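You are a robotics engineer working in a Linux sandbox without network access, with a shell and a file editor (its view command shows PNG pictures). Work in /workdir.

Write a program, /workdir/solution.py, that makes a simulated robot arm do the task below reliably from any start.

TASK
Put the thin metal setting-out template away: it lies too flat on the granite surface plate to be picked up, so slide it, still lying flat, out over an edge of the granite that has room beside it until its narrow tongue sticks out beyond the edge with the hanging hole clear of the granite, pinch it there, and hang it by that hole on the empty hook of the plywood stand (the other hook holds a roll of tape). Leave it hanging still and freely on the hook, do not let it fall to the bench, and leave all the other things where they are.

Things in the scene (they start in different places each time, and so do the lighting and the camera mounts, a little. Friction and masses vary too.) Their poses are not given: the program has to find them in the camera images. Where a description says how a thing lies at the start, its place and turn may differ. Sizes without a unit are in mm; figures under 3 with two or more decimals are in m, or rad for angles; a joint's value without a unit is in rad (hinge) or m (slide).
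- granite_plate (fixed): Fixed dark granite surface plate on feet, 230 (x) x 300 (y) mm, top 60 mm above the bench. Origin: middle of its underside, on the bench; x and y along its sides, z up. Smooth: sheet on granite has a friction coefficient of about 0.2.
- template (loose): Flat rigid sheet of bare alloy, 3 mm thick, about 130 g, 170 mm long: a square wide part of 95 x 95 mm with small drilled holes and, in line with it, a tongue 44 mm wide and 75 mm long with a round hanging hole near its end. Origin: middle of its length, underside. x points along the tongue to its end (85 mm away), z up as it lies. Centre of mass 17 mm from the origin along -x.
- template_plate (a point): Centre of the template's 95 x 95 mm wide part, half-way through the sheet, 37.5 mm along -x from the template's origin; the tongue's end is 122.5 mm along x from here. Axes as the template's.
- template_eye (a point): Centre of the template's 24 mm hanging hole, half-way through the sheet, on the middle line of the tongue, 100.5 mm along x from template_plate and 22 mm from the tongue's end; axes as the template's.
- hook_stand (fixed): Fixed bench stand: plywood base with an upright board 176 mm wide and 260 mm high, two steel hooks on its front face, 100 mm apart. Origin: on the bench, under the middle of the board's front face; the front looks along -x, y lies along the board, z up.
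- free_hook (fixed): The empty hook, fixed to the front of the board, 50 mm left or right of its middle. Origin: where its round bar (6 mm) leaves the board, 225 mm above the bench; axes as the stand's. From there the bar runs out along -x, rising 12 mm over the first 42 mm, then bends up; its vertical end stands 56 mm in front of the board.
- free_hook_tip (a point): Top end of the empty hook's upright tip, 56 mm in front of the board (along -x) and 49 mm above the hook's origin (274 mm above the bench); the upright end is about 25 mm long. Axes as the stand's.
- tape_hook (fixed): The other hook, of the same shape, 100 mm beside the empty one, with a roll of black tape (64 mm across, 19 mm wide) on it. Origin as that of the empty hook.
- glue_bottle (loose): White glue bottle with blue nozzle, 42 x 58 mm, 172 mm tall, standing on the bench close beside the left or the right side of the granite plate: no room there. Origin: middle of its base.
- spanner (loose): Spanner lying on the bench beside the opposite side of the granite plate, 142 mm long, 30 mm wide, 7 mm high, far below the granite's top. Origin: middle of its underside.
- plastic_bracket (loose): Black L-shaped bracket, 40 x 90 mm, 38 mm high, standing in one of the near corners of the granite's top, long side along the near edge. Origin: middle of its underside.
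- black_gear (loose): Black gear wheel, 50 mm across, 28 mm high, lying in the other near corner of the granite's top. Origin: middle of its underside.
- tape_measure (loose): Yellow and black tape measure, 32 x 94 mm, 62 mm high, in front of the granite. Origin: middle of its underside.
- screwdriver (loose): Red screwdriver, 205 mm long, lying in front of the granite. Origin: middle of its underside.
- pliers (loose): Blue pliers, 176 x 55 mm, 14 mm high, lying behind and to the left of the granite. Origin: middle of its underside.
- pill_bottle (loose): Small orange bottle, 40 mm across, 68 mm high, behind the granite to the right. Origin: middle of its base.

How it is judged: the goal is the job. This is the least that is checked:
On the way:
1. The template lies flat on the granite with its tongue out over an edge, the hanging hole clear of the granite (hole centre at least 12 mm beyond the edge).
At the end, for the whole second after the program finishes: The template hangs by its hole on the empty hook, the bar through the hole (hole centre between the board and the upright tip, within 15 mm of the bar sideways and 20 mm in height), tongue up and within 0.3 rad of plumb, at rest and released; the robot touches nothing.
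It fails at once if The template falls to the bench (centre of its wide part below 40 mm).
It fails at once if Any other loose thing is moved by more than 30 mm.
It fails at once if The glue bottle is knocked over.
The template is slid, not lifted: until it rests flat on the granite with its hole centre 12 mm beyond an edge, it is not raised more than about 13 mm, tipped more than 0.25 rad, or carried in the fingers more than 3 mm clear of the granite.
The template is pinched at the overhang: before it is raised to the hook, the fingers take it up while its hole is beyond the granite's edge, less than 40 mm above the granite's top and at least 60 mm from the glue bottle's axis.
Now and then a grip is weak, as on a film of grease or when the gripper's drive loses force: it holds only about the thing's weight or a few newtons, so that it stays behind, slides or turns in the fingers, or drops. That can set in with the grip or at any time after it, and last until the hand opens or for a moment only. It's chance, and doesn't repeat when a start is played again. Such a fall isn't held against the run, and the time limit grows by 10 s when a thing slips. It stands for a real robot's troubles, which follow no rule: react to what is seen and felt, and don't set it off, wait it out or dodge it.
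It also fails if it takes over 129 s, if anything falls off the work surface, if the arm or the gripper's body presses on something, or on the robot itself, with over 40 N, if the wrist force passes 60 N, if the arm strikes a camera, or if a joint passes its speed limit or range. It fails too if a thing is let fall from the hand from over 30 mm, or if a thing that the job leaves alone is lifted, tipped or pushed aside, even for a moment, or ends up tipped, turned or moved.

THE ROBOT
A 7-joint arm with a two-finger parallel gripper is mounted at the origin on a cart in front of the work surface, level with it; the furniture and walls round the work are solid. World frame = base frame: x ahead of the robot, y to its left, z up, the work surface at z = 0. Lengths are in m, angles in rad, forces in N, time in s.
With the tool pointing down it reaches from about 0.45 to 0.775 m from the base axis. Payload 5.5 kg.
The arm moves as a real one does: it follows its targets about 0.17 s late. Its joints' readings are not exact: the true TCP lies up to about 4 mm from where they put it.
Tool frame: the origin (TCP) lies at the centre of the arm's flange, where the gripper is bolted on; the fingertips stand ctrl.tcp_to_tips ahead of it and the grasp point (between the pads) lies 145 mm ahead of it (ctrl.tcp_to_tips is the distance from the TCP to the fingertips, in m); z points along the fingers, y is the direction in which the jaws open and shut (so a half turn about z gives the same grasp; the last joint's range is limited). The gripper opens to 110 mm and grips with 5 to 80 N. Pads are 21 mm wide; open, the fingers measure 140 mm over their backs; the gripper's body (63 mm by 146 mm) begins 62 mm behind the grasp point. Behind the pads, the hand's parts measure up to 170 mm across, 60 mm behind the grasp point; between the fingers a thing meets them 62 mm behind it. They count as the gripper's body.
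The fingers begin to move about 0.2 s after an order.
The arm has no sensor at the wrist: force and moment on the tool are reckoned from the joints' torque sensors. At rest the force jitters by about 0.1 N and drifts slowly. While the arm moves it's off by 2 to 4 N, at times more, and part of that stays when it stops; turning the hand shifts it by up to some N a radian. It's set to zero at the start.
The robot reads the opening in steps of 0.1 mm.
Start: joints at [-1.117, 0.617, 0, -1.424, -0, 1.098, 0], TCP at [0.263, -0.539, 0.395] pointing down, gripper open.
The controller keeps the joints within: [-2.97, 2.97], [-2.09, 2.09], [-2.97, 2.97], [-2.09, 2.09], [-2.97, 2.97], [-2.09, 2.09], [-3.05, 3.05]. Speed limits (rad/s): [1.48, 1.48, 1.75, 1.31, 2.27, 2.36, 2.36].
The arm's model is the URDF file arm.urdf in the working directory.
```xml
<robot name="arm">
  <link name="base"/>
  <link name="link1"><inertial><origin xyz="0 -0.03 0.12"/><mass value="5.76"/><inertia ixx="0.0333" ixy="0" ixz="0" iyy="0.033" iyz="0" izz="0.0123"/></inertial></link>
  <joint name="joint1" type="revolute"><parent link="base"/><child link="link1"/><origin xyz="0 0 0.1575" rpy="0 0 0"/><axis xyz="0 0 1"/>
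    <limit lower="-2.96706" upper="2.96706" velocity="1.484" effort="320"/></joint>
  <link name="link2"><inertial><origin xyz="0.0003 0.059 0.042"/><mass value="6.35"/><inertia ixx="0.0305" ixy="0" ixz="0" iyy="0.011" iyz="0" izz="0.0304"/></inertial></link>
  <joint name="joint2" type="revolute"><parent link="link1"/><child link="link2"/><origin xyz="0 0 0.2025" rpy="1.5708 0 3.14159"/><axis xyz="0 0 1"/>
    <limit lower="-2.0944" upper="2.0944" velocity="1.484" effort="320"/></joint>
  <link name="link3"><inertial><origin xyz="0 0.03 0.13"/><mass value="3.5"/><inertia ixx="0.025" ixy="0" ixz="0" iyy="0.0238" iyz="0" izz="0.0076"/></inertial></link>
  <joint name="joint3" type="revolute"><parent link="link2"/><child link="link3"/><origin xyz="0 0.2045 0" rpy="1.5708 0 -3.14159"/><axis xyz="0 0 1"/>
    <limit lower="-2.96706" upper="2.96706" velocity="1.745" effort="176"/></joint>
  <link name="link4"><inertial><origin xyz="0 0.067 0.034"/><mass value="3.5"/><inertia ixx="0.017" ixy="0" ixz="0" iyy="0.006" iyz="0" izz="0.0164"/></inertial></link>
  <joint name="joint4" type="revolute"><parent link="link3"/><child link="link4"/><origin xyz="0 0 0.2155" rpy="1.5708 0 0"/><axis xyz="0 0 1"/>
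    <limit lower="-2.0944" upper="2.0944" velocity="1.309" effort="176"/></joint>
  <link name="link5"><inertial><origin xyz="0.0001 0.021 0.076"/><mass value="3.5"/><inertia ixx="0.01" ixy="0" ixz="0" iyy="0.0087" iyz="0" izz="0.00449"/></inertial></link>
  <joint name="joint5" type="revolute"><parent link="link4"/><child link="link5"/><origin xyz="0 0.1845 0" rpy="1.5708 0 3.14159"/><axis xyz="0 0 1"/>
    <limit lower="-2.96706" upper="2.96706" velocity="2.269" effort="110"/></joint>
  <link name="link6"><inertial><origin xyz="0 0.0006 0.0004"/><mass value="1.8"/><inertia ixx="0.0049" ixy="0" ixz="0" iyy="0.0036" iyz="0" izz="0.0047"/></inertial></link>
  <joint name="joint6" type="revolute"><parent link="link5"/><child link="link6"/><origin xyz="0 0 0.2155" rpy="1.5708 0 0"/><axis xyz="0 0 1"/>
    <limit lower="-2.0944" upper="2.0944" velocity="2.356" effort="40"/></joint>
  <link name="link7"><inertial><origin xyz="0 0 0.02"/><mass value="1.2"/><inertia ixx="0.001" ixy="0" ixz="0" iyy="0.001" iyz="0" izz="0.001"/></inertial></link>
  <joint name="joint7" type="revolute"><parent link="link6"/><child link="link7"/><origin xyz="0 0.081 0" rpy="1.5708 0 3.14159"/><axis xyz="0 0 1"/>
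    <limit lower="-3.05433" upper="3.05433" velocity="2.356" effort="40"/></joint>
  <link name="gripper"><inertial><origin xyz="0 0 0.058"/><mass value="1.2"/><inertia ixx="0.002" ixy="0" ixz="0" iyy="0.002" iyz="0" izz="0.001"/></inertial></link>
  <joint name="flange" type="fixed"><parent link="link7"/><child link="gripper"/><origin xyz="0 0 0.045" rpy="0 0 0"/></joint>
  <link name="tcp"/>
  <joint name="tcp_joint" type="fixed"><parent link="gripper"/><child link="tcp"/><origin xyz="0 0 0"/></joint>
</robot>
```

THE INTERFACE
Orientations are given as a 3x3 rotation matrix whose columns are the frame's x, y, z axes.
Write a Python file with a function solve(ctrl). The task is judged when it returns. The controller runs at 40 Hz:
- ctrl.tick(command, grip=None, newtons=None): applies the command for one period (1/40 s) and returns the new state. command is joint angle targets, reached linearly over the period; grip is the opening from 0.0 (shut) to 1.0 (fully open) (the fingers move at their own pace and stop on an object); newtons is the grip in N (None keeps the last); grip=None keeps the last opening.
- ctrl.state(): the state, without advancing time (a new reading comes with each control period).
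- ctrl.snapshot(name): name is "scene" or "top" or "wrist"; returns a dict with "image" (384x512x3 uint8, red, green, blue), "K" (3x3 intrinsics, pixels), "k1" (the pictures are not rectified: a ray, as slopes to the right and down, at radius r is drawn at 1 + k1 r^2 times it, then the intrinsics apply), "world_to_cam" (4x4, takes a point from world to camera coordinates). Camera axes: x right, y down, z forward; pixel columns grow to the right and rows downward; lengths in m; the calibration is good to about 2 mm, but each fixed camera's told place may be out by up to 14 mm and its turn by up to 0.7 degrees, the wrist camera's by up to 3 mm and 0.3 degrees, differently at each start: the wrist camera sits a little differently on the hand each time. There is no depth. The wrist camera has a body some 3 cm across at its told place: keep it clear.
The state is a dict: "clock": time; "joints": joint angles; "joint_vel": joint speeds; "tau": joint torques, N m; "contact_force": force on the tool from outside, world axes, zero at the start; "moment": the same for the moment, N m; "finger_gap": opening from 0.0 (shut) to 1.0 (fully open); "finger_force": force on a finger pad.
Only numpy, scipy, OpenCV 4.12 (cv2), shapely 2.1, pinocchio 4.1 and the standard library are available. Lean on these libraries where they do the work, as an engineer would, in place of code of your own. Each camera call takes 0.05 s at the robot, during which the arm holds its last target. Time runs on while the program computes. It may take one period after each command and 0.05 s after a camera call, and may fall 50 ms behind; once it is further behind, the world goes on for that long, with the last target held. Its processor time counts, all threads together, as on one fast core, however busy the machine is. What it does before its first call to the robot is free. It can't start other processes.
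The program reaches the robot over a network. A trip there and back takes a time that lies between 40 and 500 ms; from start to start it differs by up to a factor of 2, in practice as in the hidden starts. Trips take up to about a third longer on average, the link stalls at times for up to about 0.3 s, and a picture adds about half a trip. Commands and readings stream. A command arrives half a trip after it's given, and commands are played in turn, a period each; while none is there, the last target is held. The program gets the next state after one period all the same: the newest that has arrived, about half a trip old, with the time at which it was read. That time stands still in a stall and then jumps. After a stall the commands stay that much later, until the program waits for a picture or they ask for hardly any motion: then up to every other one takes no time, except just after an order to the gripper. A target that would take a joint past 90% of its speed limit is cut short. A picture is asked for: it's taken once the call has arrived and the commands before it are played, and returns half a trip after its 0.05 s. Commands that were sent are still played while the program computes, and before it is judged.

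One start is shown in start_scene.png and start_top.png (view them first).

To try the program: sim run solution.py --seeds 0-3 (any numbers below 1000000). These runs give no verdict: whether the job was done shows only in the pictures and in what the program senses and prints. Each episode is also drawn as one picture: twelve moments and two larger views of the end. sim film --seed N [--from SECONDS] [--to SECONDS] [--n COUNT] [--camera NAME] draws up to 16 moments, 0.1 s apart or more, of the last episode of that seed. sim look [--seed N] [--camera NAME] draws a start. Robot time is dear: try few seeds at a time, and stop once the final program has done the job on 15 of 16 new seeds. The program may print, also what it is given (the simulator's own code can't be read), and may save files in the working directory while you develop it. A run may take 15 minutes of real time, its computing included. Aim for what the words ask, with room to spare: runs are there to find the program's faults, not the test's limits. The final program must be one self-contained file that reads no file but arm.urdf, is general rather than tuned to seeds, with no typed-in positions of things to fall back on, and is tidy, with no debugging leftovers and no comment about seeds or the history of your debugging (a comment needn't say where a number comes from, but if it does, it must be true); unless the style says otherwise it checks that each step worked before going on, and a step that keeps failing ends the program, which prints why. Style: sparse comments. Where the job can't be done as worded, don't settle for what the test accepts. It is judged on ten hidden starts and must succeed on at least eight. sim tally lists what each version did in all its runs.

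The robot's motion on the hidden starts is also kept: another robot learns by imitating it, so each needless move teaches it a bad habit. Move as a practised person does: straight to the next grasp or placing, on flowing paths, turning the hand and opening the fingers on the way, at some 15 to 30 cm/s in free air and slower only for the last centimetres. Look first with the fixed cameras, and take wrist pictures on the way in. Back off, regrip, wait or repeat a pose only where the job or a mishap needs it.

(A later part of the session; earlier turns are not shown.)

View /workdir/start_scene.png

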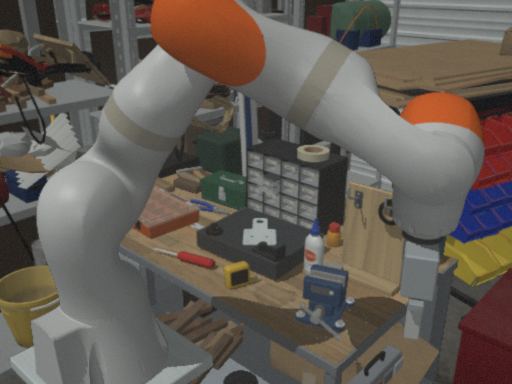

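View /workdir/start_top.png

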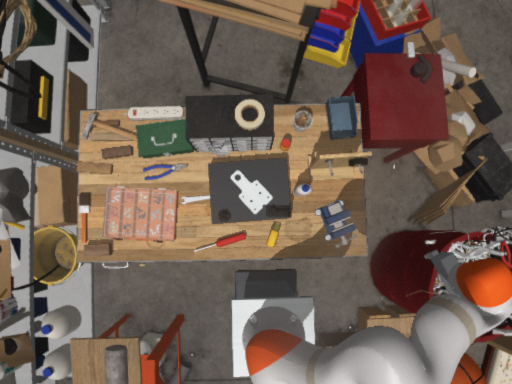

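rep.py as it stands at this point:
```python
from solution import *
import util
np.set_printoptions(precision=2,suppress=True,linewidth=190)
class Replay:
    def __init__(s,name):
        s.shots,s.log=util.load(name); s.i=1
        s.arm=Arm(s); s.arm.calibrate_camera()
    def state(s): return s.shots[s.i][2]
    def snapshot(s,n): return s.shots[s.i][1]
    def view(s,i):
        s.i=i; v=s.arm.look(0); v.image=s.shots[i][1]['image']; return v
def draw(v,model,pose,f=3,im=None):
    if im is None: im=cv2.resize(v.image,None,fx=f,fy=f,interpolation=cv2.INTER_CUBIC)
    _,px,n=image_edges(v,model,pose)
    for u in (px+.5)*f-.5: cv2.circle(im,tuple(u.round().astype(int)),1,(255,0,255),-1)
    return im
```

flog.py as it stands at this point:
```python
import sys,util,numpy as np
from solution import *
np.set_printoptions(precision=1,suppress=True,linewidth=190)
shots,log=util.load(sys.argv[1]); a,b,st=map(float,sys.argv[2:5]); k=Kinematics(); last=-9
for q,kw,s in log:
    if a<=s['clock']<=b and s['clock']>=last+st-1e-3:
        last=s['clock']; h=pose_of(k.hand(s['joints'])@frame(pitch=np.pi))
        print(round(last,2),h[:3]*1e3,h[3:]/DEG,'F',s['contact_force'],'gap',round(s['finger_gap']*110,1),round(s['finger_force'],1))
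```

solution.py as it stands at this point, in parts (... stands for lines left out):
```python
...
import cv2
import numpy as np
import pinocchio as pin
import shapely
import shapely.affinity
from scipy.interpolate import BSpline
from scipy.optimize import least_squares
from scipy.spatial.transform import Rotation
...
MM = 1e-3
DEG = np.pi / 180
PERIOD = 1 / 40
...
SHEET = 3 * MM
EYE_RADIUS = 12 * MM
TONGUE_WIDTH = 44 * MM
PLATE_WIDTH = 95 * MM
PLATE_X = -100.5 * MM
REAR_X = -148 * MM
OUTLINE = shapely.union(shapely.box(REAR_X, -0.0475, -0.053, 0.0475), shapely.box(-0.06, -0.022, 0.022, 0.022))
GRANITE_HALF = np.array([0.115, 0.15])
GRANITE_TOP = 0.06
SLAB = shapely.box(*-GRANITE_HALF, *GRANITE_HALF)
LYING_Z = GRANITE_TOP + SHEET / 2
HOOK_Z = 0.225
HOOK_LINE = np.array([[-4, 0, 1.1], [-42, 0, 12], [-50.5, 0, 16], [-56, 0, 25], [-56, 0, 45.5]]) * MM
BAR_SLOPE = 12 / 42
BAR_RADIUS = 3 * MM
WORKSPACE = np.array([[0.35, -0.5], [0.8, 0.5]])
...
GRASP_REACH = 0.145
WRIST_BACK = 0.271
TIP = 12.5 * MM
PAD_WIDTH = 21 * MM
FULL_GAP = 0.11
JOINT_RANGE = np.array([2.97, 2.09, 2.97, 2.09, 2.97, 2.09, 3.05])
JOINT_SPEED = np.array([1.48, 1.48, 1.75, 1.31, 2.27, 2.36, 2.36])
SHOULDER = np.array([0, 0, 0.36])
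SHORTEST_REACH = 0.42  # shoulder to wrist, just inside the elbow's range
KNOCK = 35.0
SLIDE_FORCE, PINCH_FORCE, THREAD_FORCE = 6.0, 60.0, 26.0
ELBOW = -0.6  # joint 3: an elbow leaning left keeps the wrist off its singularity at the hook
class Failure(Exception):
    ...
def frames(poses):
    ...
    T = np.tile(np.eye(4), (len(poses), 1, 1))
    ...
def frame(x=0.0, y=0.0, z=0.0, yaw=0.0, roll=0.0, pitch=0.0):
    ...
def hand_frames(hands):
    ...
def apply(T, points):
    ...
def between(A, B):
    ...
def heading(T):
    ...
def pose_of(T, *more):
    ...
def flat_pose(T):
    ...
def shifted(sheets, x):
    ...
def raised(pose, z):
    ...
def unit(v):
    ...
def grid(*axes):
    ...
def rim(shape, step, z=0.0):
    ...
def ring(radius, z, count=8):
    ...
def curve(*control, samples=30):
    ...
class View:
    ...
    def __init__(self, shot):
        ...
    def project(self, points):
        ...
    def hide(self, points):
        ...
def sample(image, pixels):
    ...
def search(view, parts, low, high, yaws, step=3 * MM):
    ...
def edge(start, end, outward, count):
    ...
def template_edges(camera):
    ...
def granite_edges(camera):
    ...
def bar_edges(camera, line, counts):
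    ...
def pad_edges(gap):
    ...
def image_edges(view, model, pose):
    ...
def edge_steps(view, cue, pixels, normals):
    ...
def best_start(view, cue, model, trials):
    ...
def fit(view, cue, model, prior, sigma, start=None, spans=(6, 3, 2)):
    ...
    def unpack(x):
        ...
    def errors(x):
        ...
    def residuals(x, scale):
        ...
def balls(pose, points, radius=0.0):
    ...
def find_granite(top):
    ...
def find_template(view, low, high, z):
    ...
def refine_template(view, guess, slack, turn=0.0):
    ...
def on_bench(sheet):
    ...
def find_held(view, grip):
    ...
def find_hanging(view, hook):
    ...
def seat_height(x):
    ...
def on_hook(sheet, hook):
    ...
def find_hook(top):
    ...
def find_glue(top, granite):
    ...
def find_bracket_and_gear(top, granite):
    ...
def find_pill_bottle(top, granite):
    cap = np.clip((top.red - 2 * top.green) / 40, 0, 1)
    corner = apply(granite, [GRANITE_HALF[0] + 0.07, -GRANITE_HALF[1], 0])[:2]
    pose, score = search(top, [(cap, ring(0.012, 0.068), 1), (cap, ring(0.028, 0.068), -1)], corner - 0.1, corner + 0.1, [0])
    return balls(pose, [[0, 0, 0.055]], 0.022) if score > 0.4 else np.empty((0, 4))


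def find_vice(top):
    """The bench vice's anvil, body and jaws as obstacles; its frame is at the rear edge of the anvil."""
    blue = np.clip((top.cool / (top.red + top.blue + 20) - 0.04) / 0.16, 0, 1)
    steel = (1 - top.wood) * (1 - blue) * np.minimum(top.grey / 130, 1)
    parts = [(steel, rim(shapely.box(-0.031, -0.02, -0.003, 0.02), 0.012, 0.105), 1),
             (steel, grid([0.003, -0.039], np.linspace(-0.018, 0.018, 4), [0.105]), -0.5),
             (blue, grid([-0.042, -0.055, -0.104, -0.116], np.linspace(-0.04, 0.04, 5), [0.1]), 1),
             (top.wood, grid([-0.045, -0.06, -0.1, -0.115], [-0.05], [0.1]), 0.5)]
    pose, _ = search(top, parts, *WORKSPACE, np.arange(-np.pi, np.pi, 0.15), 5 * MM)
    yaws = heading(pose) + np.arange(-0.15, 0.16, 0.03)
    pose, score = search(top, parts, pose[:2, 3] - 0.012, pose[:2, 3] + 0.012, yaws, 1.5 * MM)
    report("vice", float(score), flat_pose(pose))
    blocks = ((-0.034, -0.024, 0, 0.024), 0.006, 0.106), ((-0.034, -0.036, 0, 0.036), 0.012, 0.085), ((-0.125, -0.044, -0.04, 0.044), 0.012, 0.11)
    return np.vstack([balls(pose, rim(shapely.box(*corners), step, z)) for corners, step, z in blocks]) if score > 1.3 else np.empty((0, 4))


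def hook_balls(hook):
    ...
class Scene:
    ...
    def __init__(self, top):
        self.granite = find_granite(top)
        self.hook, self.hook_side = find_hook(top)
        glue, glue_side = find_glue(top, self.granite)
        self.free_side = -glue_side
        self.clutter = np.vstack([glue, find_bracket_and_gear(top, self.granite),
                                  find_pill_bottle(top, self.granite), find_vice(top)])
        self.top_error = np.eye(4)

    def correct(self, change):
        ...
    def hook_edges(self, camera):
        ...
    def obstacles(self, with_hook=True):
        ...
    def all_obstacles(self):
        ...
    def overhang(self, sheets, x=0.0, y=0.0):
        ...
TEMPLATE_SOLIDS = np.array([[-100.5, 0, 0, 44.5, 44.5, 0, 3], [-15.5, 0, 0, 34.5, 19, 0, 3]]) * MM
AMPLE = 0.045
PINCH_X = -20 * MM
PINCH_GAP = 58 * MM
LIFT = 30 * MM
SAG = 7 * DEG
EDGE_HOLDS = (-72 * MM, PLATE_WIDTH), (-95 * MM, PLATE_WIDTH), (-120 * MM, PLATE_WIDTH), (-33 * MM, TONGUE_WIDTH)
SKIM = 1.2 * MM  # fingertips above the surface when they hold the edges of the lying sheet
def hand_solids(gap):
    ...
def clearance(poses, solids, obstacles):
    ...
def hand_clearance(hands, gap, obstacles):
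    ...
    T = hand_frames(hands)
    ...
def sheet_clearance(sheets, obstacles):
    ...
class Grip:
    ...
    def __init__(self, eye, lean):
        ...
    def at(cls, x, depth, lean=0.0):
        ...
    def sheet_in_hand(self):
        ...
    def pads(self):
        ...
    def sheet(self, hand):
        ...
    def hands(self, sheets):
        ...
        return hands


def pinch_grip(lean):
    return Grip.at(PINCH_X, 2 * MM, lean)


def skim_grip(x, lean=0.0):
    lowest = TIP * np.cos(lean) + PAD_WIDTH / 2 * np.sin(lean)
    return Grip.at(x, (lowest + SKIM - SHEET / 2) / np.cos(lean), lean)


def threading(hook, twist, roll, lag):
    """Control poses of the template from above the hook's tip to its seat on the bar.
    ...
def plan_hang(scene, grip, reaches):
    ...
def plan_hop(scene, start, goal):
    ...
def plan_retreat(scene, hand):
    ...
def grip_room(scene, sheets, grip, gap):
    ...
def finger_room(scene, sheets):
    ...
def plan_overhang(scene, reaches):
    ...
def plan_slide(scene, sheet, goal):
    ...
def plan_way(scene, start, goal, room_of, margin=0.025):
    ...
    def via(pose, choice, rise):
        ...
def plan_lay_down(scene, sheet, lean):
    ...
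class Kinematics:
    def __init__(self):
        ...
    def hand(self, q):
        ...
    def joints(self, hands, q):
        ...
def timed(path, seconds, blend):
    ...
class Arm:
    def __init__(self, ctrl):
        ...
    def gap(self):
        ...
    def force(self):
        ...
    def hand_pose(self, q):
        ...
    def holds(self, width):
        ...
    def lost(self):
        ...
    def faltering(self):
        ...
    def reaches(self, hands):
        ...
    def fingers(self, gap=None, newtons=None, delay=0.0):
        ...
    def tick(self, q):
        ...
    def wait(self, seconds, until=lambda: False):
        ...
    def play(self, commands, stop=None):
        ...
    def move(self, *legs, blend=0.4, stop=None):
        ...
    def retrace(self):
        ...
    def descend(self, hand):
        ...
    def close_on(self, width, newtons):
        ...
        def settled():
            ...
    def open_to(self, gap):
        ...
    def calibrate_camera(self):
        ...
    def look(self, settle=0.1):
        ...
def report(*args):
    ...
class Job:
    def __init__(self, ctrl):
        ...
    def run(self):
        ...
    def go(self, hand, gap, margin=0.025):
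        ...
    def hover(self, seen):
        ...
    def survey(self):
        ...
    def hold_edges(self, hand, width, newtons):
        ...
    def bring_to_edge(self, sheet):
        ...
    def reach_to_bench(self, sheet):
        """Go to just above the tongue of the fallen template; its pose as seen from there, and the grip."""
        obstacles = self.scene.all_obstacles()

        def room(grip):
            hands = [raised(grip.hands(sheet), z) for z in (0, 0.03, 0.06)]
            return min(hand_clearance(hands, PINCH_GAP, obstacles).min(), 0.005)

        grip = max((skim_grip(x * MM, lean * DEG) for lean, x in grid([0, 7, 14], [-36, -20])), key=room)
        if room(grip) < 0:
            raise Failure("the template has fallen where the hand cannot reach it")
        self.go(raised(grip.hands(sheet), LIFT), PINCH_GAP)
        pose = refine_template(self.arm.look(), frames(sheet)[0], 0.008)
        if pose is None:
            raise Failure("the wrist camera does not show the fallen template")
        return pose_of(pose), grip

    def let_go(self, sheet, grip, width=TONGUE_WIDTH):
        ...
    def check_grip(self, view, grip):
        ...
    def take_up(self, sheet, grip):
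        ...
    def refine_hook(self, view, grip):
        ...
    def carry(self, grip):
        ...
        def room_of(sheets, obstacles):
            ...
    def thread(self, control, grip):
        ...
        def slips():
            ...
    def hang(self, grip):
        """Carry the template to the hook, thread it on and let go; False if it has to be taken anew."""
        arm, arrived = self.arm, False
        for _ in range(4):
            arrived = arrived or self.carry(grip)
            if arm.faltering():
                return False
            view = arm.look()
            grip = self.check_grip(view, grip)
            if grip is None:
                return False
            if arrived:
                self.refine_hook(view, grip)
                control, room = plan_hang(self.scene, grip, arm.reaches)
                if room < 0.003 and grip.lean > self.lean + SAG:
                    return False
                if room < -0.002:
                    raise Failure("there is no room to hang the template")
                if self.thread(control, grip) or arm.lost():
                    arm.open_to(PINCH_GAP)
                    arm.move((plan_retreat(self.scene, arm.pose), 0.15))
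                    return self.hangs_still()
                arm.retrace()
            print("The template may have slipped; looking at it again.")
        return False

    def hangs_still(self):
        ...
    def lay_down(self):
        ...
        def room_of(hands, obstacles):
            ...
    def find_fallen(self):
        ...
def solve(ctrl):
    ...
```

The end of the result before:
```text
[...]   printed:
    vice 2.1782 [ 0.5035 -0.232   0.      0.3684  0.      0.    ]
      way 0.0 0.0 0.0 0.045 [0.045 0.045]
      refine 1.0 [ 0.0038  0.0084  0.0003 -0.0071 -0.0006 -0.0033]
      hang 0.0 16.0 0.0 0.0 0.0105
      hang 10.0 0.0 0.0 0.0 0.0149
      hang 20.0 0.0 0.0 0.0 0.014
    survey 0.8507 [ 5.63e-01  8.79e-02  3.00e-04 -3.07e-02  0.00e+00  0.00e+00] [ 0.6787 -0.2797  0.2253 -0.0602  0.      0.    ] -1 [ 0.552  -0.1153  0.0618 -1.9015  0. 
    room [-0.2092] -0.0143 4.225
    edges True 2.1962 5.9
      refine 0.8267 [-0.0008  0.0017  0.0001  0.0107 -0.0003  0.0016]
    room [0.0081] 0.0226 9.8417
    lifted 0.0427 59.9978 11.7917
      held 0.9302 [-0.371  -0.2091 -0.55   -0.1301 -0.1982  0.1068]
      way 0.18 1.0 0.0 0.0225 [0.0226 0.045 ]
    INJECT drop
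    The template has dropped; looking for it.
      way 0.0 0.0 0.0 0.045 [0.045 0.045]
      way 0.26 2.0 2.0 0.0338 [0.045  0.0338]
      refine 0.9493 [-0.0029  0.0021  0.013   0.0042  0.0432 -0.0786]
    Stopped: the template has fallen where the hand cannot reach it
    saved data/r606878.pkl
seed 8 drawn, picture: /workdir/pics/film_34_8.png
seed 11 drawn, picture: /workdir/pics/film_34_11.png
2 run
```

```bash
cd /workdir && cat > t24.py <<'EOF'
from rep import *
import solution
solution.report=lambda *a:None
names=['fL','fR','body','cam','l7','wrist']
for f in ('r565261','r606878'):
    r=Replay(f'data/{f}.pkl'); top=View(r.shots[0][1]); sc=Scene(top); seen=find_template(top,sc.granite[:2,3]-.1,sc.granite[:2,3]+.1,LYING_Z)
    s=refine_template(r.view(2),seen,.04); sc.correct(frames(flat_pose(s))[0]@np.linalg.inv(seen))
    t2=View(r.shots[-2][1]); t2.pose=sc.top_error@t2.pose; seen=find_template(t2,*WORKSPACE,.0015); p=refine_template(r.view(len(r.shots)-1),seen,.04); sheet=pose_of(p)
    print(f,sheet[:3]*1e3,sheet[3:],flat_pose(sc.hook)[:3]*1e3,sc.hook_side)
    ob=sc.obstacles(); n=len(sc.clutter); groups=dict(clutter=sc.clutter,board=ob[n:n+144],hook2=ob[n+144:n+153],tape=ob[n+153:n+165],wall=ob[n+165:-9],hook=ob[-9:],gr=sc.all_obstacles()[len(ob):])
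    for lean in (0,7,14,21,28):
        hands=np.array([raised(skim_grip(-.036,lean*DEG).hands(sheet),z) for z in (0,.03,.06)]); H=hand_frames(hands)
        print(lean,hand_clearance(hands,.058,sc.all_obstacles())*1e3,sorted((round(clearance(H,hand_solids(.058)[j:j+1],o).min()*1e3),names[j],gn) for j in range(6) for gn,o in groups.items())[:3])
EOF
python t24.py
```

```text
r565261 [ 575.62 -164.2    10.5 ] [-0.4   0.01 -0.06] [ 667.24 -217.86  225.21] 1
0 [-8.93  3.8  23.17] [(-9, 'body', 'clutter'), (20, 'fR', 'clutter'), (23, 'body', 'gr')]
7 [-4.46  8.13 23.3 ] [(-4, 'body', 'clutter'), (0, 'wrist', 'hook'), (23, 'cam', 'hook')]
14 [-29.28 -12.97   3.8 ] [(-29, 'wrist', 'hook'), (2, 'body', 'clutter'), (4, 'l7', 'hook')]
21 [-47.57 -29.61 -14.78] [(-48, 'wrist', 'hook'), (-28, 'wrist', 'board'), (-15, 'l7', 'hook')]
28 [-60.68 -36.05 -24.49] [(-61, 'wrist', 'board'), (-38, 'wrist', 'hook'), (-24, 'l7', 'hook')]
r606878 [ 607.47 -211.15   14.89] [-0.89  0.04 -0.08] [ 674.95 -280.53  225.34] -1
0 [-14.68  -0.97  -1.73] [(-15, 'wrist', 'hook2'), (-2, 'l7', 'hook2'), (4, 'body', 'tape')]
7 [-28.34 -12.55 -13.13] [(-28, 'wrist', 'hook2'), (-13, 'l7', 'hook2'), (-6, 'body', 'tape')]
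14 [-26.89 -13.84 -14.83] [(-27, 'wrist', 'hook'), (-24, 'wrist', 'hook2'), (-15, 'body', 'tape')]
21 [-53.94 -30.79 -22.38] [(-54, 'wrist', 'hook'), (-23, 'wrist', 'board'), (-22, 'body', 'tape')]
28 [-53.   -36.66 -31.96] [(-53, 'wrist', 'hook'), (-48, 'wrist', 'board'), (-32, 'l7', 'hook')]
```

```bash
cd /workdir && python - <<'EOF'
s=open('t24.py').read()
s=s.replace("('r565261','r606878')","('r565261','r606878','r781877')").replace("for lean in (0,7,14,21,28):","for lean,x in grid([7,0,-10,-20],[-.02,-.005]):").replace("skim_grip(-.036,","skim_grip(x,").replace("print(lean,","print(lean,x,")
open('t24.py','w').write(s)
s=open('solution.py').read()
s=s.replace("PAD_WIDTH / 2 * np.sin(lean)","PAD_WIDTH / 2 * abs(np.sin(lean))")
open('solution.py','w').write(s)
EOF
python t24.py
```

```text
r565261 [ 575.62 -164.2    10.5 ] [-0.4   0.01 -0.06] [ 667.24 -217.86  225.21] 1
7.0 -0.02 [-13.6    1.06  10.4 ] [(-14, 'wrist', 'hook'), (5, 'body', 'clutter'), (10, 'cam', 'board')]
7.0 -0.005 [-24.8   -7.53  -1.47] [(-25, 'wrist', 'hook'), (-1, 'cam', 'board'), (-1, 'l7', 'hook')]
0.0 -0.02 [-1.41  4.66 18.44] [(-1, 'body', 'clutter'), (16, 'wrist', 'hook'), (18, 'cam', 'hook')]
0.0 -0.005 [ 3.11 10.18 10.89] [(3, 'wrist', 'hook'), (7, 'body', 'clutter'), (11, 'cam', 'hook')]
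-10.0 -0.02 [-8.93  0.   28.17] [(-9, 'body', 'clutter'), (18, 'body', 'gr'), (23, 'fR', 'clutter')]
-10.0 -0.005 [-4.37  0.36 19.67] [(-4, 'body', 'clutter'), (20, 'cam', 'hook'), (23, 'body', 'gr')]
-20.0 -0.02 [-11.27  -1.69  22.61] [(-11, 'body', 'clutter'), (9, 'body', 'gr'), (16, 'fR', 'clutter')]
-20.0 -0.005 [-8.93 -5.01 22.4 ] [(-9, 'body', 'clutter'), (13, 'body', 'gr'), (25, 'fR', 'clutter')]
r606878 [ 607.47 -211.15   14.89] [-0.89  0.04 -0.08] [ 674.95 -280.53  225.34] -1
7.0 -0.02 [-27.82 -14.09 -15.13] [(-28, 'wrist', 'hook2'), (-15, 'body', 'tape'), (-14, 'l7', 'hook2')]
7.0 -0.005 [-23.3  -21.49 -22.79] [(-23, 'body', 'tape'), (-23, 'wrist', 'hook2'), (-22, 'wrist', 'hook')]
0.0 -0.02 [-22.87  -9.59 -10.23] [(-23, 'wrist', 'hook2'), (-10, 'l7', 'hook2'), (-7, 'body', 'tape')]
0.0 -0.005 [-27.38 -13.86 -15.13] [(-27, 'wrist', 'hook2'), (-15, 'body', 'tape'), (-14, 'l7', 'hook2')]
-10.0 -0.02 [ 6.49 10.21  7.14] [(6, 'body', 'clutter'), (7, 'body', 'tape'), (9, 'wrist', 'hook2')]
-10.0 -0.005 [-3.09  1.82 -5.12] [(-5, 'body', 'tape'), (-3, 'wrist', 'hook2'), (1, 'l7', 'hook2')]
-20.0 -0.02 [ 4.25  6.61 19.04] [(4, 'body', 'clutter'), (19, 'cam', 'hook2'), (24, 'body', 'tape')]
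-20.0 -0.005 [ 5.32 10.16 11.39] [(5, 'body', 'clutter'), (11, 'body', 'tape'), (21, 'cam', 'hook2')]
r781877 [ 689.3  -133.4     4.49] [-0.11 -0.01  0.04] [ 665.32 -214.    225.38] 1
7.0 -0.02 [-20.27 -20.52 -11.78] [(-21, 'fL', 'clutter'), (-13, 'body', 'board'), (-7, 'wrist', 'board')]
7.0 -0.005 [-11.97 -16.63  -9.95] [(-17, 'fL', 'clutter'), (-3, 'body', 'board'), (4, 'wrist', 'board')]
0.0 -0.02 [-25.26 -24.11 -23.9 ] [(-24, 'body', 'board'), (-23, 'wrist', 'board'), (-21, 'fL', 'clutter')]
0.0 -0.005 [-24.93 -18.86 -12.55] [(-19, 'fL', 'clutter'), (-18, 'wrist', 'board'), (-11, 'body', 'board')]
-10.0 -0.02 [-20.27 -21.65 -20.82] [(-22, 'body', 'board'), (-21, 'fL', 'clutter'), (-14, 'wrist', 'board')]
-10.0 -0.005 [-26.44 -26.39 -26.49] [(-26, 'body', 'board'), (-21, 'fL', 'clutter'), (-21, 'wrist', 'board')]
-20.0 -0.02 [-15.37 -20.52  -8.72] [(-21, 'fL', 'clutter'), (-7, 'body', 'board'), (2, 'fR', 'board')]
-20.0 -0.005 [-20.27 -20.52 -16.97] [(-21, 'fL', 'clutter'), (-19, 'body', 'board'), (2, 'fR', 'board')]
```

```bash
cd /workdir && sed -i 's/grid(\[0, 7, 14\], \[-36, -20\])/grid([0, -10, -20], [-20, -5])/; s/if room < 0.003 and grip.lean > self.lean + SAG:/if room < 0.003 and abs(grip.lean - self.lean) > SAG:/' solution.py && mk(){ (cat solution.py wrap.py; echo "_SHOT,_AT,_LEN,_KIND,_BACK=$2"; cat inj.py) > dev_$1.py; }; mk d "5,50,6,'drop',60"; sim run dev_d.py --seeds 11,8 | cut -c1-170 | grep -v "^      hang [0-9]*\.0 \|vice"
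```

```text
seed 11: ran (21.44 s, 0.14 s of it while the program computed)
  peaks (forces smoothed over 0.04 s; joint_speed as a share of its limit): {'wrist_N': 3.19, 'joint_speed': 0.69}
  printed:
      way 0.0 0.0 2.0 0.045 [0.045 0.045]
      refine 1.0 [ 0.0166  0.0036  0.0002 -0.0083 -0.0007 -0.0021]
    survey 0.8169 [5.228e-01 8.620e-02 2.000e-04 5.610e-02 0.000e+00 0.000e+00] [ 0.6689 -0.2172  0.2252 -0.0065  0.      0.    ] 1 [ 0.5245 -0.1175  0.0617 -1.8147  0.  
    room [-0.1825] -0.0303 4.25
    edges True 2.9297 6.05
      refine 0.7733 [-0.0002  0.002   0.0003  0.0117 -0.0005  0.0019]
    room [0.0088] 0.0281 9.8333
    lifted 0.0427 59.9947 11.7583
      held 0.9512 [-0.5818 -0.1174 -0.3151 -0.1885 -0.2277 -0.0452]
      way 0.0 0.0 0.0 0.0257 [0.0278 0.045 ]
    INJECT drop
    The template has dropped; looking for it.
      way 0.0 0.0 0.0 0.045 [0.045 0.045]
      way 0.0 0.0 0.0 0.045 [0.045 0.045]
      refine 0.8768 [ 0.0003  0.001   0.0079  0.0012 -0.0061 -0.0592]
    Stopped: the template has fallen where the hand cannot reach it
    saved data/r565261.pkl
seed 8: ran (28.64 s, 0.33 s of it while the program computed)
  peaks (forces smoothed over 0.04 s; joint_speed as a share of its limit): {'wrist_N': 17.3, 'joint_speed': 0.69}
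  printed:
      way 0.0 0.0 0.0 0.045 [0.045 0.045]
      refine 1.0 [ 0.0038  0.0084  0.0003 -0.0071 -0.0006 -0.0032]
    survey 0.8507 [ 5.63e-01  8.79e-02  3.00e-04 -3.08e-02  0.00e+00  0.00e+00] [ 0.6787 -0.2797  0.2253 -0.0603  0.      0.    ] -1 [ 0.552  -0.1153  0.0618 -1.9016  0. 
    room [-0.2093] -0.0143 4.1833
    edges True 2.4857 5.8917
      refine 0.8 [-0.0007  0.0016  0.0002  0.0088 -0.0002  0.0016]
    room [0.0081] 0.0227 9.8667
    lifted 0.0427 59.9984 11.7917
      held 0.9302 [-0.3305 -0.1964 -0.4731 -0.1154 -0.2429  0.0576]
      way 0.18 1.0 0.0 0.0227 [0.0227 0.045 ]
    INJECT drop
    The template has dropped; looking for it.
      way 0.0 0.0 0.0 0.045 [0.045 0.045]
      way 0.26 2.0 2.0 0.0296 [0.045  0.0296]
      refine 0.9493 [-0.0026  0.002   0.0108  0.0019  0.0481 -0.0617]
      way 0.0 0.0 0.0 0.0062 [0.0296 0.0064]
      refine 1.0 [ 0.0007  0.0006 -0.0001 -0.0006  0.0315 -0.056 ]
    edges False 1.9417 22.1583
    edges False 1.9677 23.475
    edges False 2.3091 24.775
    edges False 3.0449 26.2583
    Stopped: the fingertips do not find the template's edges
    saved data/r606878.pkl
seed 8 drawn, picture: /workdir/pics/film_36_8.png
seed 11 drawn, picture: /workdir/pics/film_36_11.png
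2 run
```

```bash
cd /workdir && python flog.py data/r606878.pkl 20.5 27 0.15; sim film --seed 8 --from 20.5 --to 26.5 --n 12 --camera wrist
```

```text
20.5 [ 592.5 -203.1   71.1] [-52.5   0.1 -18.2] F [-0.2  0.3  0.2] gap 58.0 0.0
20.88 [ 597.1 -210.5   57.9] [-52.5  -0.  -20. ] F [-0.3  2.1  1.6] gap 58.0 0.0
21.03 [ 597.2 -210.6   57.7] [-52.5  -0.  -20. ] F [-0.5  2.1  1.6] gap 58.0 0.0
21.18 [ 597.3 -210.6   57.6] [-52.5   0.  -20. ] F [-0.4  2.   1.8] gap 58.0 0.0
21.34 [ 597.7 -210.2   54.2] [-52.5   0.5 -20.7] F [0.1 1.5 2.7] gap 58.0 0.0
21.49 [ 597.9 -209.7   43.8] [-52.5   1.4 -22.1] F [0.8 1.6 0.9] gap 58.0 0.0
21.64 [ 597.5 -210.1   34.9] [-52.5   1.7 -22.9] F [0.1 1.1 0.6] gap 58.0 0.0
21.79 [ 597.3 -210.4   29.7] [-52.6   1.8 -23.1] F [0.2 1.2 1.6] gap 58.0 0.0
21.95 [ 597.3 -210.5   27.6] [-52.6   1.8 -23.2] F [-0.1  0.7  1.9] gap 58.0 0.0
22.11 [ 597.3 -210.5   27.1] [-52.6   1.8 -23.2] F [-0.1  0.7  2. ] gap 51.2 0.0
22.26 [ 597.3 -210.5   27. ] [-52.6   1.8 -23.2] F [-0.3  0.6  2.7] gap 5.8 0.5
22.43 [ 597.3 -210.5   27. ] [-52.6   1.8 -23.2] F [-0.2  0.7  2.5] gap 0.5 0.2
22.58 [ 597.3 -210.5   27. ] [-52.6   1.8 -23.2] F [-0.2  0.7  2.6] gap 2.1 0.2
22.73 [ 597.3 -210.5   27. ] [-52.6   1.8 -23.2] F [-0.3  0.7  2.1] gap 47.6 0.0
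22.88 [ 597.3 -210.5   27. ] [-52.6   1.8 -23.2] F [-0.3  0.7  2.1] gap 55.7 0.0
23.03 [ 597.3 -210.5   27. ] [-52.6   1.8 -23.2] F [-0.2  0.6  2.2] gap 56.0 0.0
23.18 [ 597.3 -210.5   26.7] [-52.6   1.8 -23.2] F [-0.1  0.7  2.3] gap 56.0 0.0
23.36 [ 597.3 -210.5   26. ] [-52.6   1.8 -23.2] F [-0.   0.8  2.2] gap 56.0 0.1
23.53 [ 597.3 -210.5   25.8] [-52.6   1.8 -23.2] F [-0.3  0.6  2.6] gap 14.6 0.3
23.68 [ 597.3 -210.5   25.8] [-52.6   1.8 -23.2] F [-0.1  0.6  2.6] gap 0.6 0.4
23.83 [ 597.3 -210.5   25.8] [-52.6   1.8 -23.2] F [-0.1  0.6  2.6] gap 0.5 0.5
24.01 [ 597.3 -210.5   25.8] [-52.6   1.8 -23.2] F [-0.1  0.7  2.5] gap 32.6 0.2
24.16 [ 597.3 -210.5   25.8] [-52.6   1.8 -23.2] F [-0.   0.6  2.2] gap 55.0 0.1
24.31 [ 597.3 -210.5   25.8] [-52.6   1.8 -23.2] F [0.  0.7 2.1] gap 55.9 0.1
24.48 [ 597.3 -210.5   25.5] [-52.6   1.8 -23.2] F [0.2 0.7 2.8] gap 56.0 0.2
24.63 [ 597.3 -210.5   24.8] [-52.6   1.8 -23.2] F [0.3 0.7 2.7] gap 56.0 0.2
24.8 [ 597.3 -210.5   24.7] [-52.6   1.8 -23.2] F [-0.1  0.3  3. ] gap 27.0 0.3
24.95 [ 597.3 -210.5   24.6] [-52.6   1.8 -23.2] F [0.2 0.5 3.2] gap 1.3 0.7
25.1 [ 597.3 -210.5   24.7] [-52.6   1.8 -23.2] F [0.3 0.5 3.4] gap 0.5 0.7
25.25 [ 597.3 -210.5   24.6] [-52.6   1.8 -23.2] F [0.5 0.7 3.1] gap 12.0 0.3
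25.4 [ 597.3 -210.5   24.6] [-52.6   1.8 -23.2] F [0.3 0.6 2.8] gap 52.5 0.2
25.56 [ 597.3 -210.5   24.6] [-52.6   1.8 -23.2] F [0.3 0.6 2.8] gap 55.9 0.2
25.71 [ 597.3 -210.5   24.6] [-52.6   1.8 -23.2] F [0.3 0.7 3. ] gap 56.0 0.2
25.86 [ 597.3 -210.5   23.9] [-52.6   1.8 -23.2] F [0.3 0.7 3.9] gap 56.0 0.8
26.01 [ 597.4 -210.6   23.6] [-52.6   1.8 -23.2] F [-0.2  0.   4.5] gap 54.4 1.0
26.26 [ 597.4 -210.6   23.5] [-52.6   1.8 -23.2] F [-0.   0.3  3.7] gap 1.0 0.8
26.41 [ 597.4 -210.6   23.5] [-52.6   1.8 -23.2] F [0.1 0.3 4. ] gap 0.5 0.9
26.57 [ 597.4 -210.6   23.5] [-52.6   1.8 -23.2] F [0.1 0.4 4. ] gap 0.5 0.9
26.73 [ 597.4 -210.6   23.5] [-52.6   1.8 -23.2] F [0.2 0.4 4. ] gap 1.0 0.9
26.88 [ 597.4 -210.5   23.5] [-52.6   1.8 -23.2] F [0.7 0.9 4.5] gap 47.6 1.1
picture: /workdir/pics/part_4_8.png
```

View /workdir/pics/part_4_8.png

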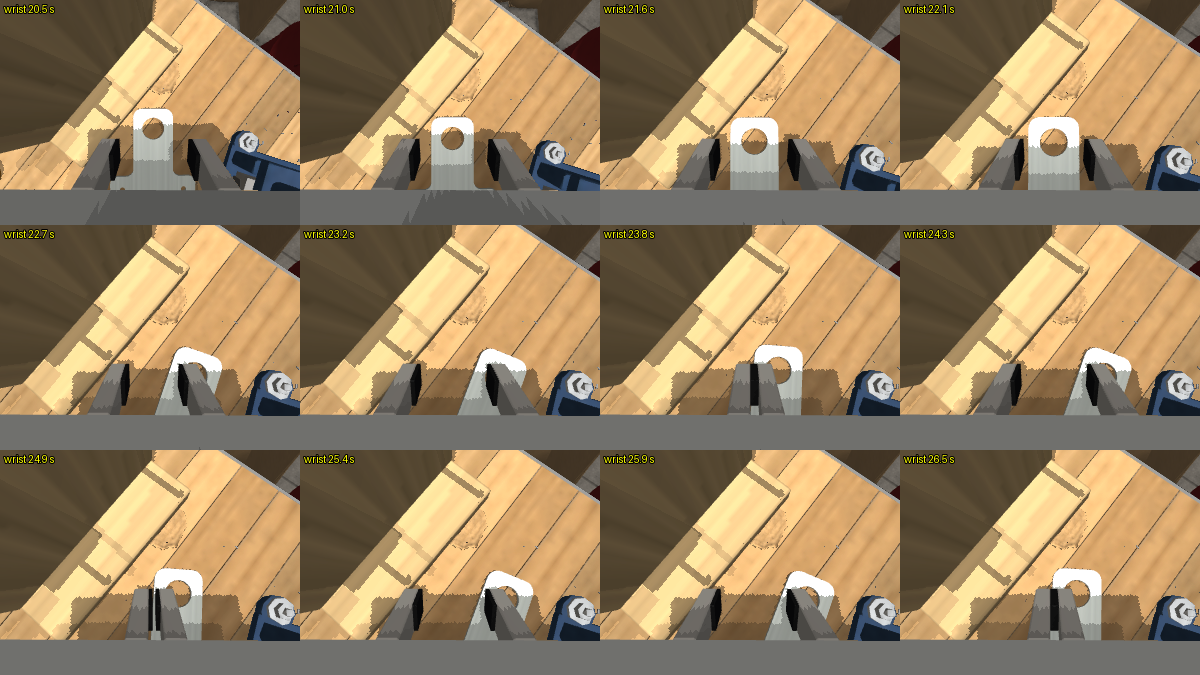

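```bash
cd /workdir && python - <<'EOF'
s=open('solution.py').read()
def rep(old,new,n=1):
    global s
    assert s.count(old)==n,(s.count(old),old)
    s=s.replace(old,new)
rep('''def find_vice(top):''','''def find_spanner(top, granite, side):
    spots = apply(granite, grid(np.arange(-0.08, 0.08, 0.005), side * np.arange(0.16, 0.28, 0.005), [0.007]))
    return balls(np.eye(4), spots[sample(top.metal, top.project(spots)) > 70])


def find_vice(top):''')
rep('''        self.clutter = np.vstack([glue, find_bracket_and_gear(top, self.granite),
                                  find_pill_bottle(top, self.granite), find_vice(top)])''','''        self.clutter = np.vstack([glue, find_bracket_and_gear(top, self.granite), find_pill_bottle(top, self.granite),
                                  find_spanner(top, self.granite, self.free_side), find_vice(top)])''')
rep('''def skim_grip(x, lean=0.0):
''','''def skim_grip(x, lean=0.0, deeper=0.0):
''')
rep("(lowest + SKIM - SHEET / 2) / np.cos(lean)","(lowest + SKIM - SHEET / 2 - deeper) / np.cos(lean)")
rep('''.min(), 0.005)

        grip = max((skim_grip(x * MM, lean * DEG) for lean, x in grid([0, -10, -20], [-20, -5])), key=room)
''','''.min(), 0.003)

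        spare = np.clip(sheet[2] - 0.004, 0, 0.008)
        choices = grid([spare, spare / 2, 0], np.array([0, -10, -20]) * DEG, np.array([-20, -12, -5]) * MM)
        grip = max((skim_grip(x, lean, deeper) for deeper, lean, x in choices), key=room)
        report("bench", grip.lean, grip.pads(), room(grip), sheet)
''')
open('solution.py','w').write(s)
EOF
mk(){ (cat solution.py wrap.py; echo "_SHOT,_AT,_LEN,_KIND,_BACK=$2"; cat inj.py) > dev_$1.py; }; mk d "5,50,6,'drop',60"; sim run dev_d.py --seeds 11,8 | cut -c1-170 | grep -v "^      hang [0-9]*\.0 \|vice"
```

```text
seed 11: ran (46.14 s, 0.44 s of it while the program computed)
  peaks (forces smoothed over 0.04 s; joint_speed as a share of its limit): {'wrist_N': 6.05, 'joint_speed': 0.69}
  printed:
      way 0.0 0.0 2.0 0.045 [0.045 0.045]
      refine 1.0 [ 0.0166  0.0036  0.0002 -0.0083 -0.0007 -0.0021]
    survey 0.8028 [5.228e-01 8.620e-02 2.000e-04 5.600e-02 0.000e+00 0.000e+00] [ 0.6688 -0.2173  0.2252 -0.0066  0.      0.    ] 1 [ 0.5245 -0.1175  0.0617 -1.8148  0.  
    room [-0.1825] -0.0304 4.2833
    edges True 4.3163 6.1083
      refine 0.6933 [ 0.0009  0.0019  0.0023  0.0098 -0.0004  0.0045]
    room [0.0097] 0.028 9.9083
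    lifted 0.0427 59.9944 11.8333
      held 0.9512 [-1.275  -0.0988 -0.1442 -0.1951 -0.3079 -0.267 ]
      way 0.0 0.0 0.0 0.026 [0.0283 0.045 ]
    INJECT drop
    The template has dropped; looking for it.
      way 0.0 0.0 0.0 0.045 [0.045 0.045]
      way 0.0 0.0 0.0 0.045 [0.045 0.045]
      refine 0.942 [ 0.0004  0.0009  0.0084  0.0005  0.0043 -0.0595]
    bench 0.0 [-0.02    0.      0.0122] 0.0015 [ 0.5758 -0.1595  0.0101 -0.404   0.      0.    ]
      way 0.0 0.0 0.0 0.0083 [0.045  0.0083]
      refine 0.9221 [ 0.0004  0.0005 -0.0001  0.0008  0.0056 -0.0667]
    edges True 1.4176 23.3083
    lifted 0.0426 59.9987 23.8417
      held 0.7021 [ -0.0765   0.0418   3.7475   0.1135  -0.2415 -10.6501]
    The template did not come up squarely; taking it again.
      refine 0.9221 [ 0.     -0.      0.0005  0.005  -0.001  -0.0036]
    bench 0.0 [-0.02    0.      0.0122] 0.0023 [ 0.5764 -0.1593  0.01   -0.3985  0.      0.    ]
      way 0.0 0.0 0.0 0.0042 [0.0042 0.0083]
      refine 0.9091 [ 0.      0.      0.0003  0.0004  0.0085 -0.0642]
    edges True 1.4258 29.3667
    lifted 0.0425 59.9998 29.925
      held 0.7021 [  0.0996   0.0495   3.4363   0.0835  -0.3487 -10.9443]
    The template did not come up squarely; taking it again.
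      refine 0.9211 [ 0.0002 -0.      0.0003  0.0057 -0.0009 -0.0045]
    bench 0.0 [-0.02    0.      0.0122] 0.0028 [ 0.5765 -0.1594  0.0103 -0.393   0.      0.    ]
      way 0.0 0.0 0.0 0.0043 [0.0043 0.0088]
      refine 0.9091 [-0.0001  0.     -0.0001  0.0002  0.0043 -0.0635]
    edges True 2.4027 35.375
    lifted 0.0425 59.9994 35.8917
      held 0.7234 [  0.3541   0.0455   3.8376   0.1217  -0.1102 -11.8294]
    The template did not come up squarely; taking it again.
      refine 0.9211 [ 0.0002 -0.      0.0004  0.0051  0.0044 -0.0044]
    bench 0.0 [-0.02    0.      0.0122] 0.0027 [ 0.5766 -0.1594  0.0102 -0.3879  0.      0.    ]
      way 0.0 0.0 0.0 0.0045 [0.0045 0.0088]
      refine 0.9091 [-0.0001  0.      0.0001  0.0011  0.0062 -0.0639]
    edges True 1.5363 41.3583
    lifted 0.0425 59.9997 41.8833
      held 0.7234 [  0.1422   0.052    3.2982   0.0849  -0.1969 -10.0288]
    The template did not come up squarely; taking it again.
      refine 0.9211 [ 0.0002 -0.      0.0004  0.0056  0.0013 -0.0047]
    Stopped: the template keeps slipping
    saved data/r565261.pkl
seed 8: ran (33.89 s, 0.58 s of it while the program computed)
  peaks (forces smoothed over 0.04 s; joint_speed as a share of its limit): {'wrist_N': 5.46, 'joint_speed': 0.69}
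  printed:
      way 0.0 0.0 0.0 0.045 [0.045 0.045]
      refine 1.0 [ 0.0039  0.0084  0.0003 -0.0071 -0.0006 -0.0033]
    survey 0.8507 [ 5.63e-01  8.79e-02  3.00e-04 -3.08e-02  0.00e+00  0.00e+00] [ 0.6787 -0.2797  0.2253 -0.0602  0.      0.    ] -1 [ 0.552  -0.1153  0.0618 -1.9016  0. 
    room [-0.2093] -0.0143 4.15
    edges True 2.6225 5.8833
      refine 0.8 [-0.0006  0.0016  0.0003  0.0093 -0.0004  0.0018]
    room [0.0082] 0.0226 9.8667
    lifted 0.0427 59.9974 11.7917
      held 0.9302 [-0.396  -0.2054 -0.4933 -0.1315 -0.1981  0.0365]
      way 0.18 1.0 0.0 0.0226 [0.0226 0.045 ]
    INJECT drop
    The template has dropped; looking for it.
      way 0.0 0.0 0.0 0.045 [0.045 0.045]
      way 0.26 2.0 2.0 0.0308 [0.045  0.0308]
      refine 0.9565 [-0.003   0.0022  0.0131  0.0042  0.0428 -0.079 ]
    bench -0.3491 [-0.0226  0.      0.007 ] 0.003 [ 0.6077 -0.2149  0.015  -0.8964  0.      0.    ]
      way 0.0 0.0 0.0 0.0064 [0.0308 0.007 ]
      refine 1.0 [ 0.0007  0.0004 -0.0004  0.0005  0.0191 -0.0681]
    edges True 1.821 22.3167
    lifted 0.0427 60.0135 22.8417
      held 1.0 [ 1.2860e-01 -6.3400e-02  4.9980e-01 -4.7700e-02  1.2000e-03 -2.1225e+00]
      way 0.34 1.0 0.0 0.0044 [0.0044 0.045 ]
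      held 1.0 [ 0.1106 -0.0097  0.6427  0.1147 -0.0256 -4.1709]
    hook 0.75 [0.0005 0.0028 0.0005 0.0197 0.     0.    ] 25.6833
      hang -15.8291 32.0 0.0 0.0 0.0125
      held 0.8958 [-0.0259  0.0056 -0.3142  0.2278 -0.0484  1.1817]
    seated 0.0432 29.4083 [-0.0395  0.0002  0.006 ]
      hanging 0.8913 [-0.0024  0.0028 -0.0098] [0.0033 0.0161 0.9999]
      still 0.0 31.4083
      hanging 0.9058 [-0.0024  0.0029 -0.0096] [0.0022 0.0154 0.9999]
      still 0.0002 31.875
      hanging 0.9058 [-0.0023  0.0029 -0.0097] [0.0023 0.0157 0.9999]
      still 0.0002 32.4083
    The template hangs still on the empty hook.
    saved data/r606878.pkl
seed 8 drawn, picture: /workdir/pics/film_38_8.png
seed 11 drawn, picture: /workdir/pics/film_38_11.png
2 run
```

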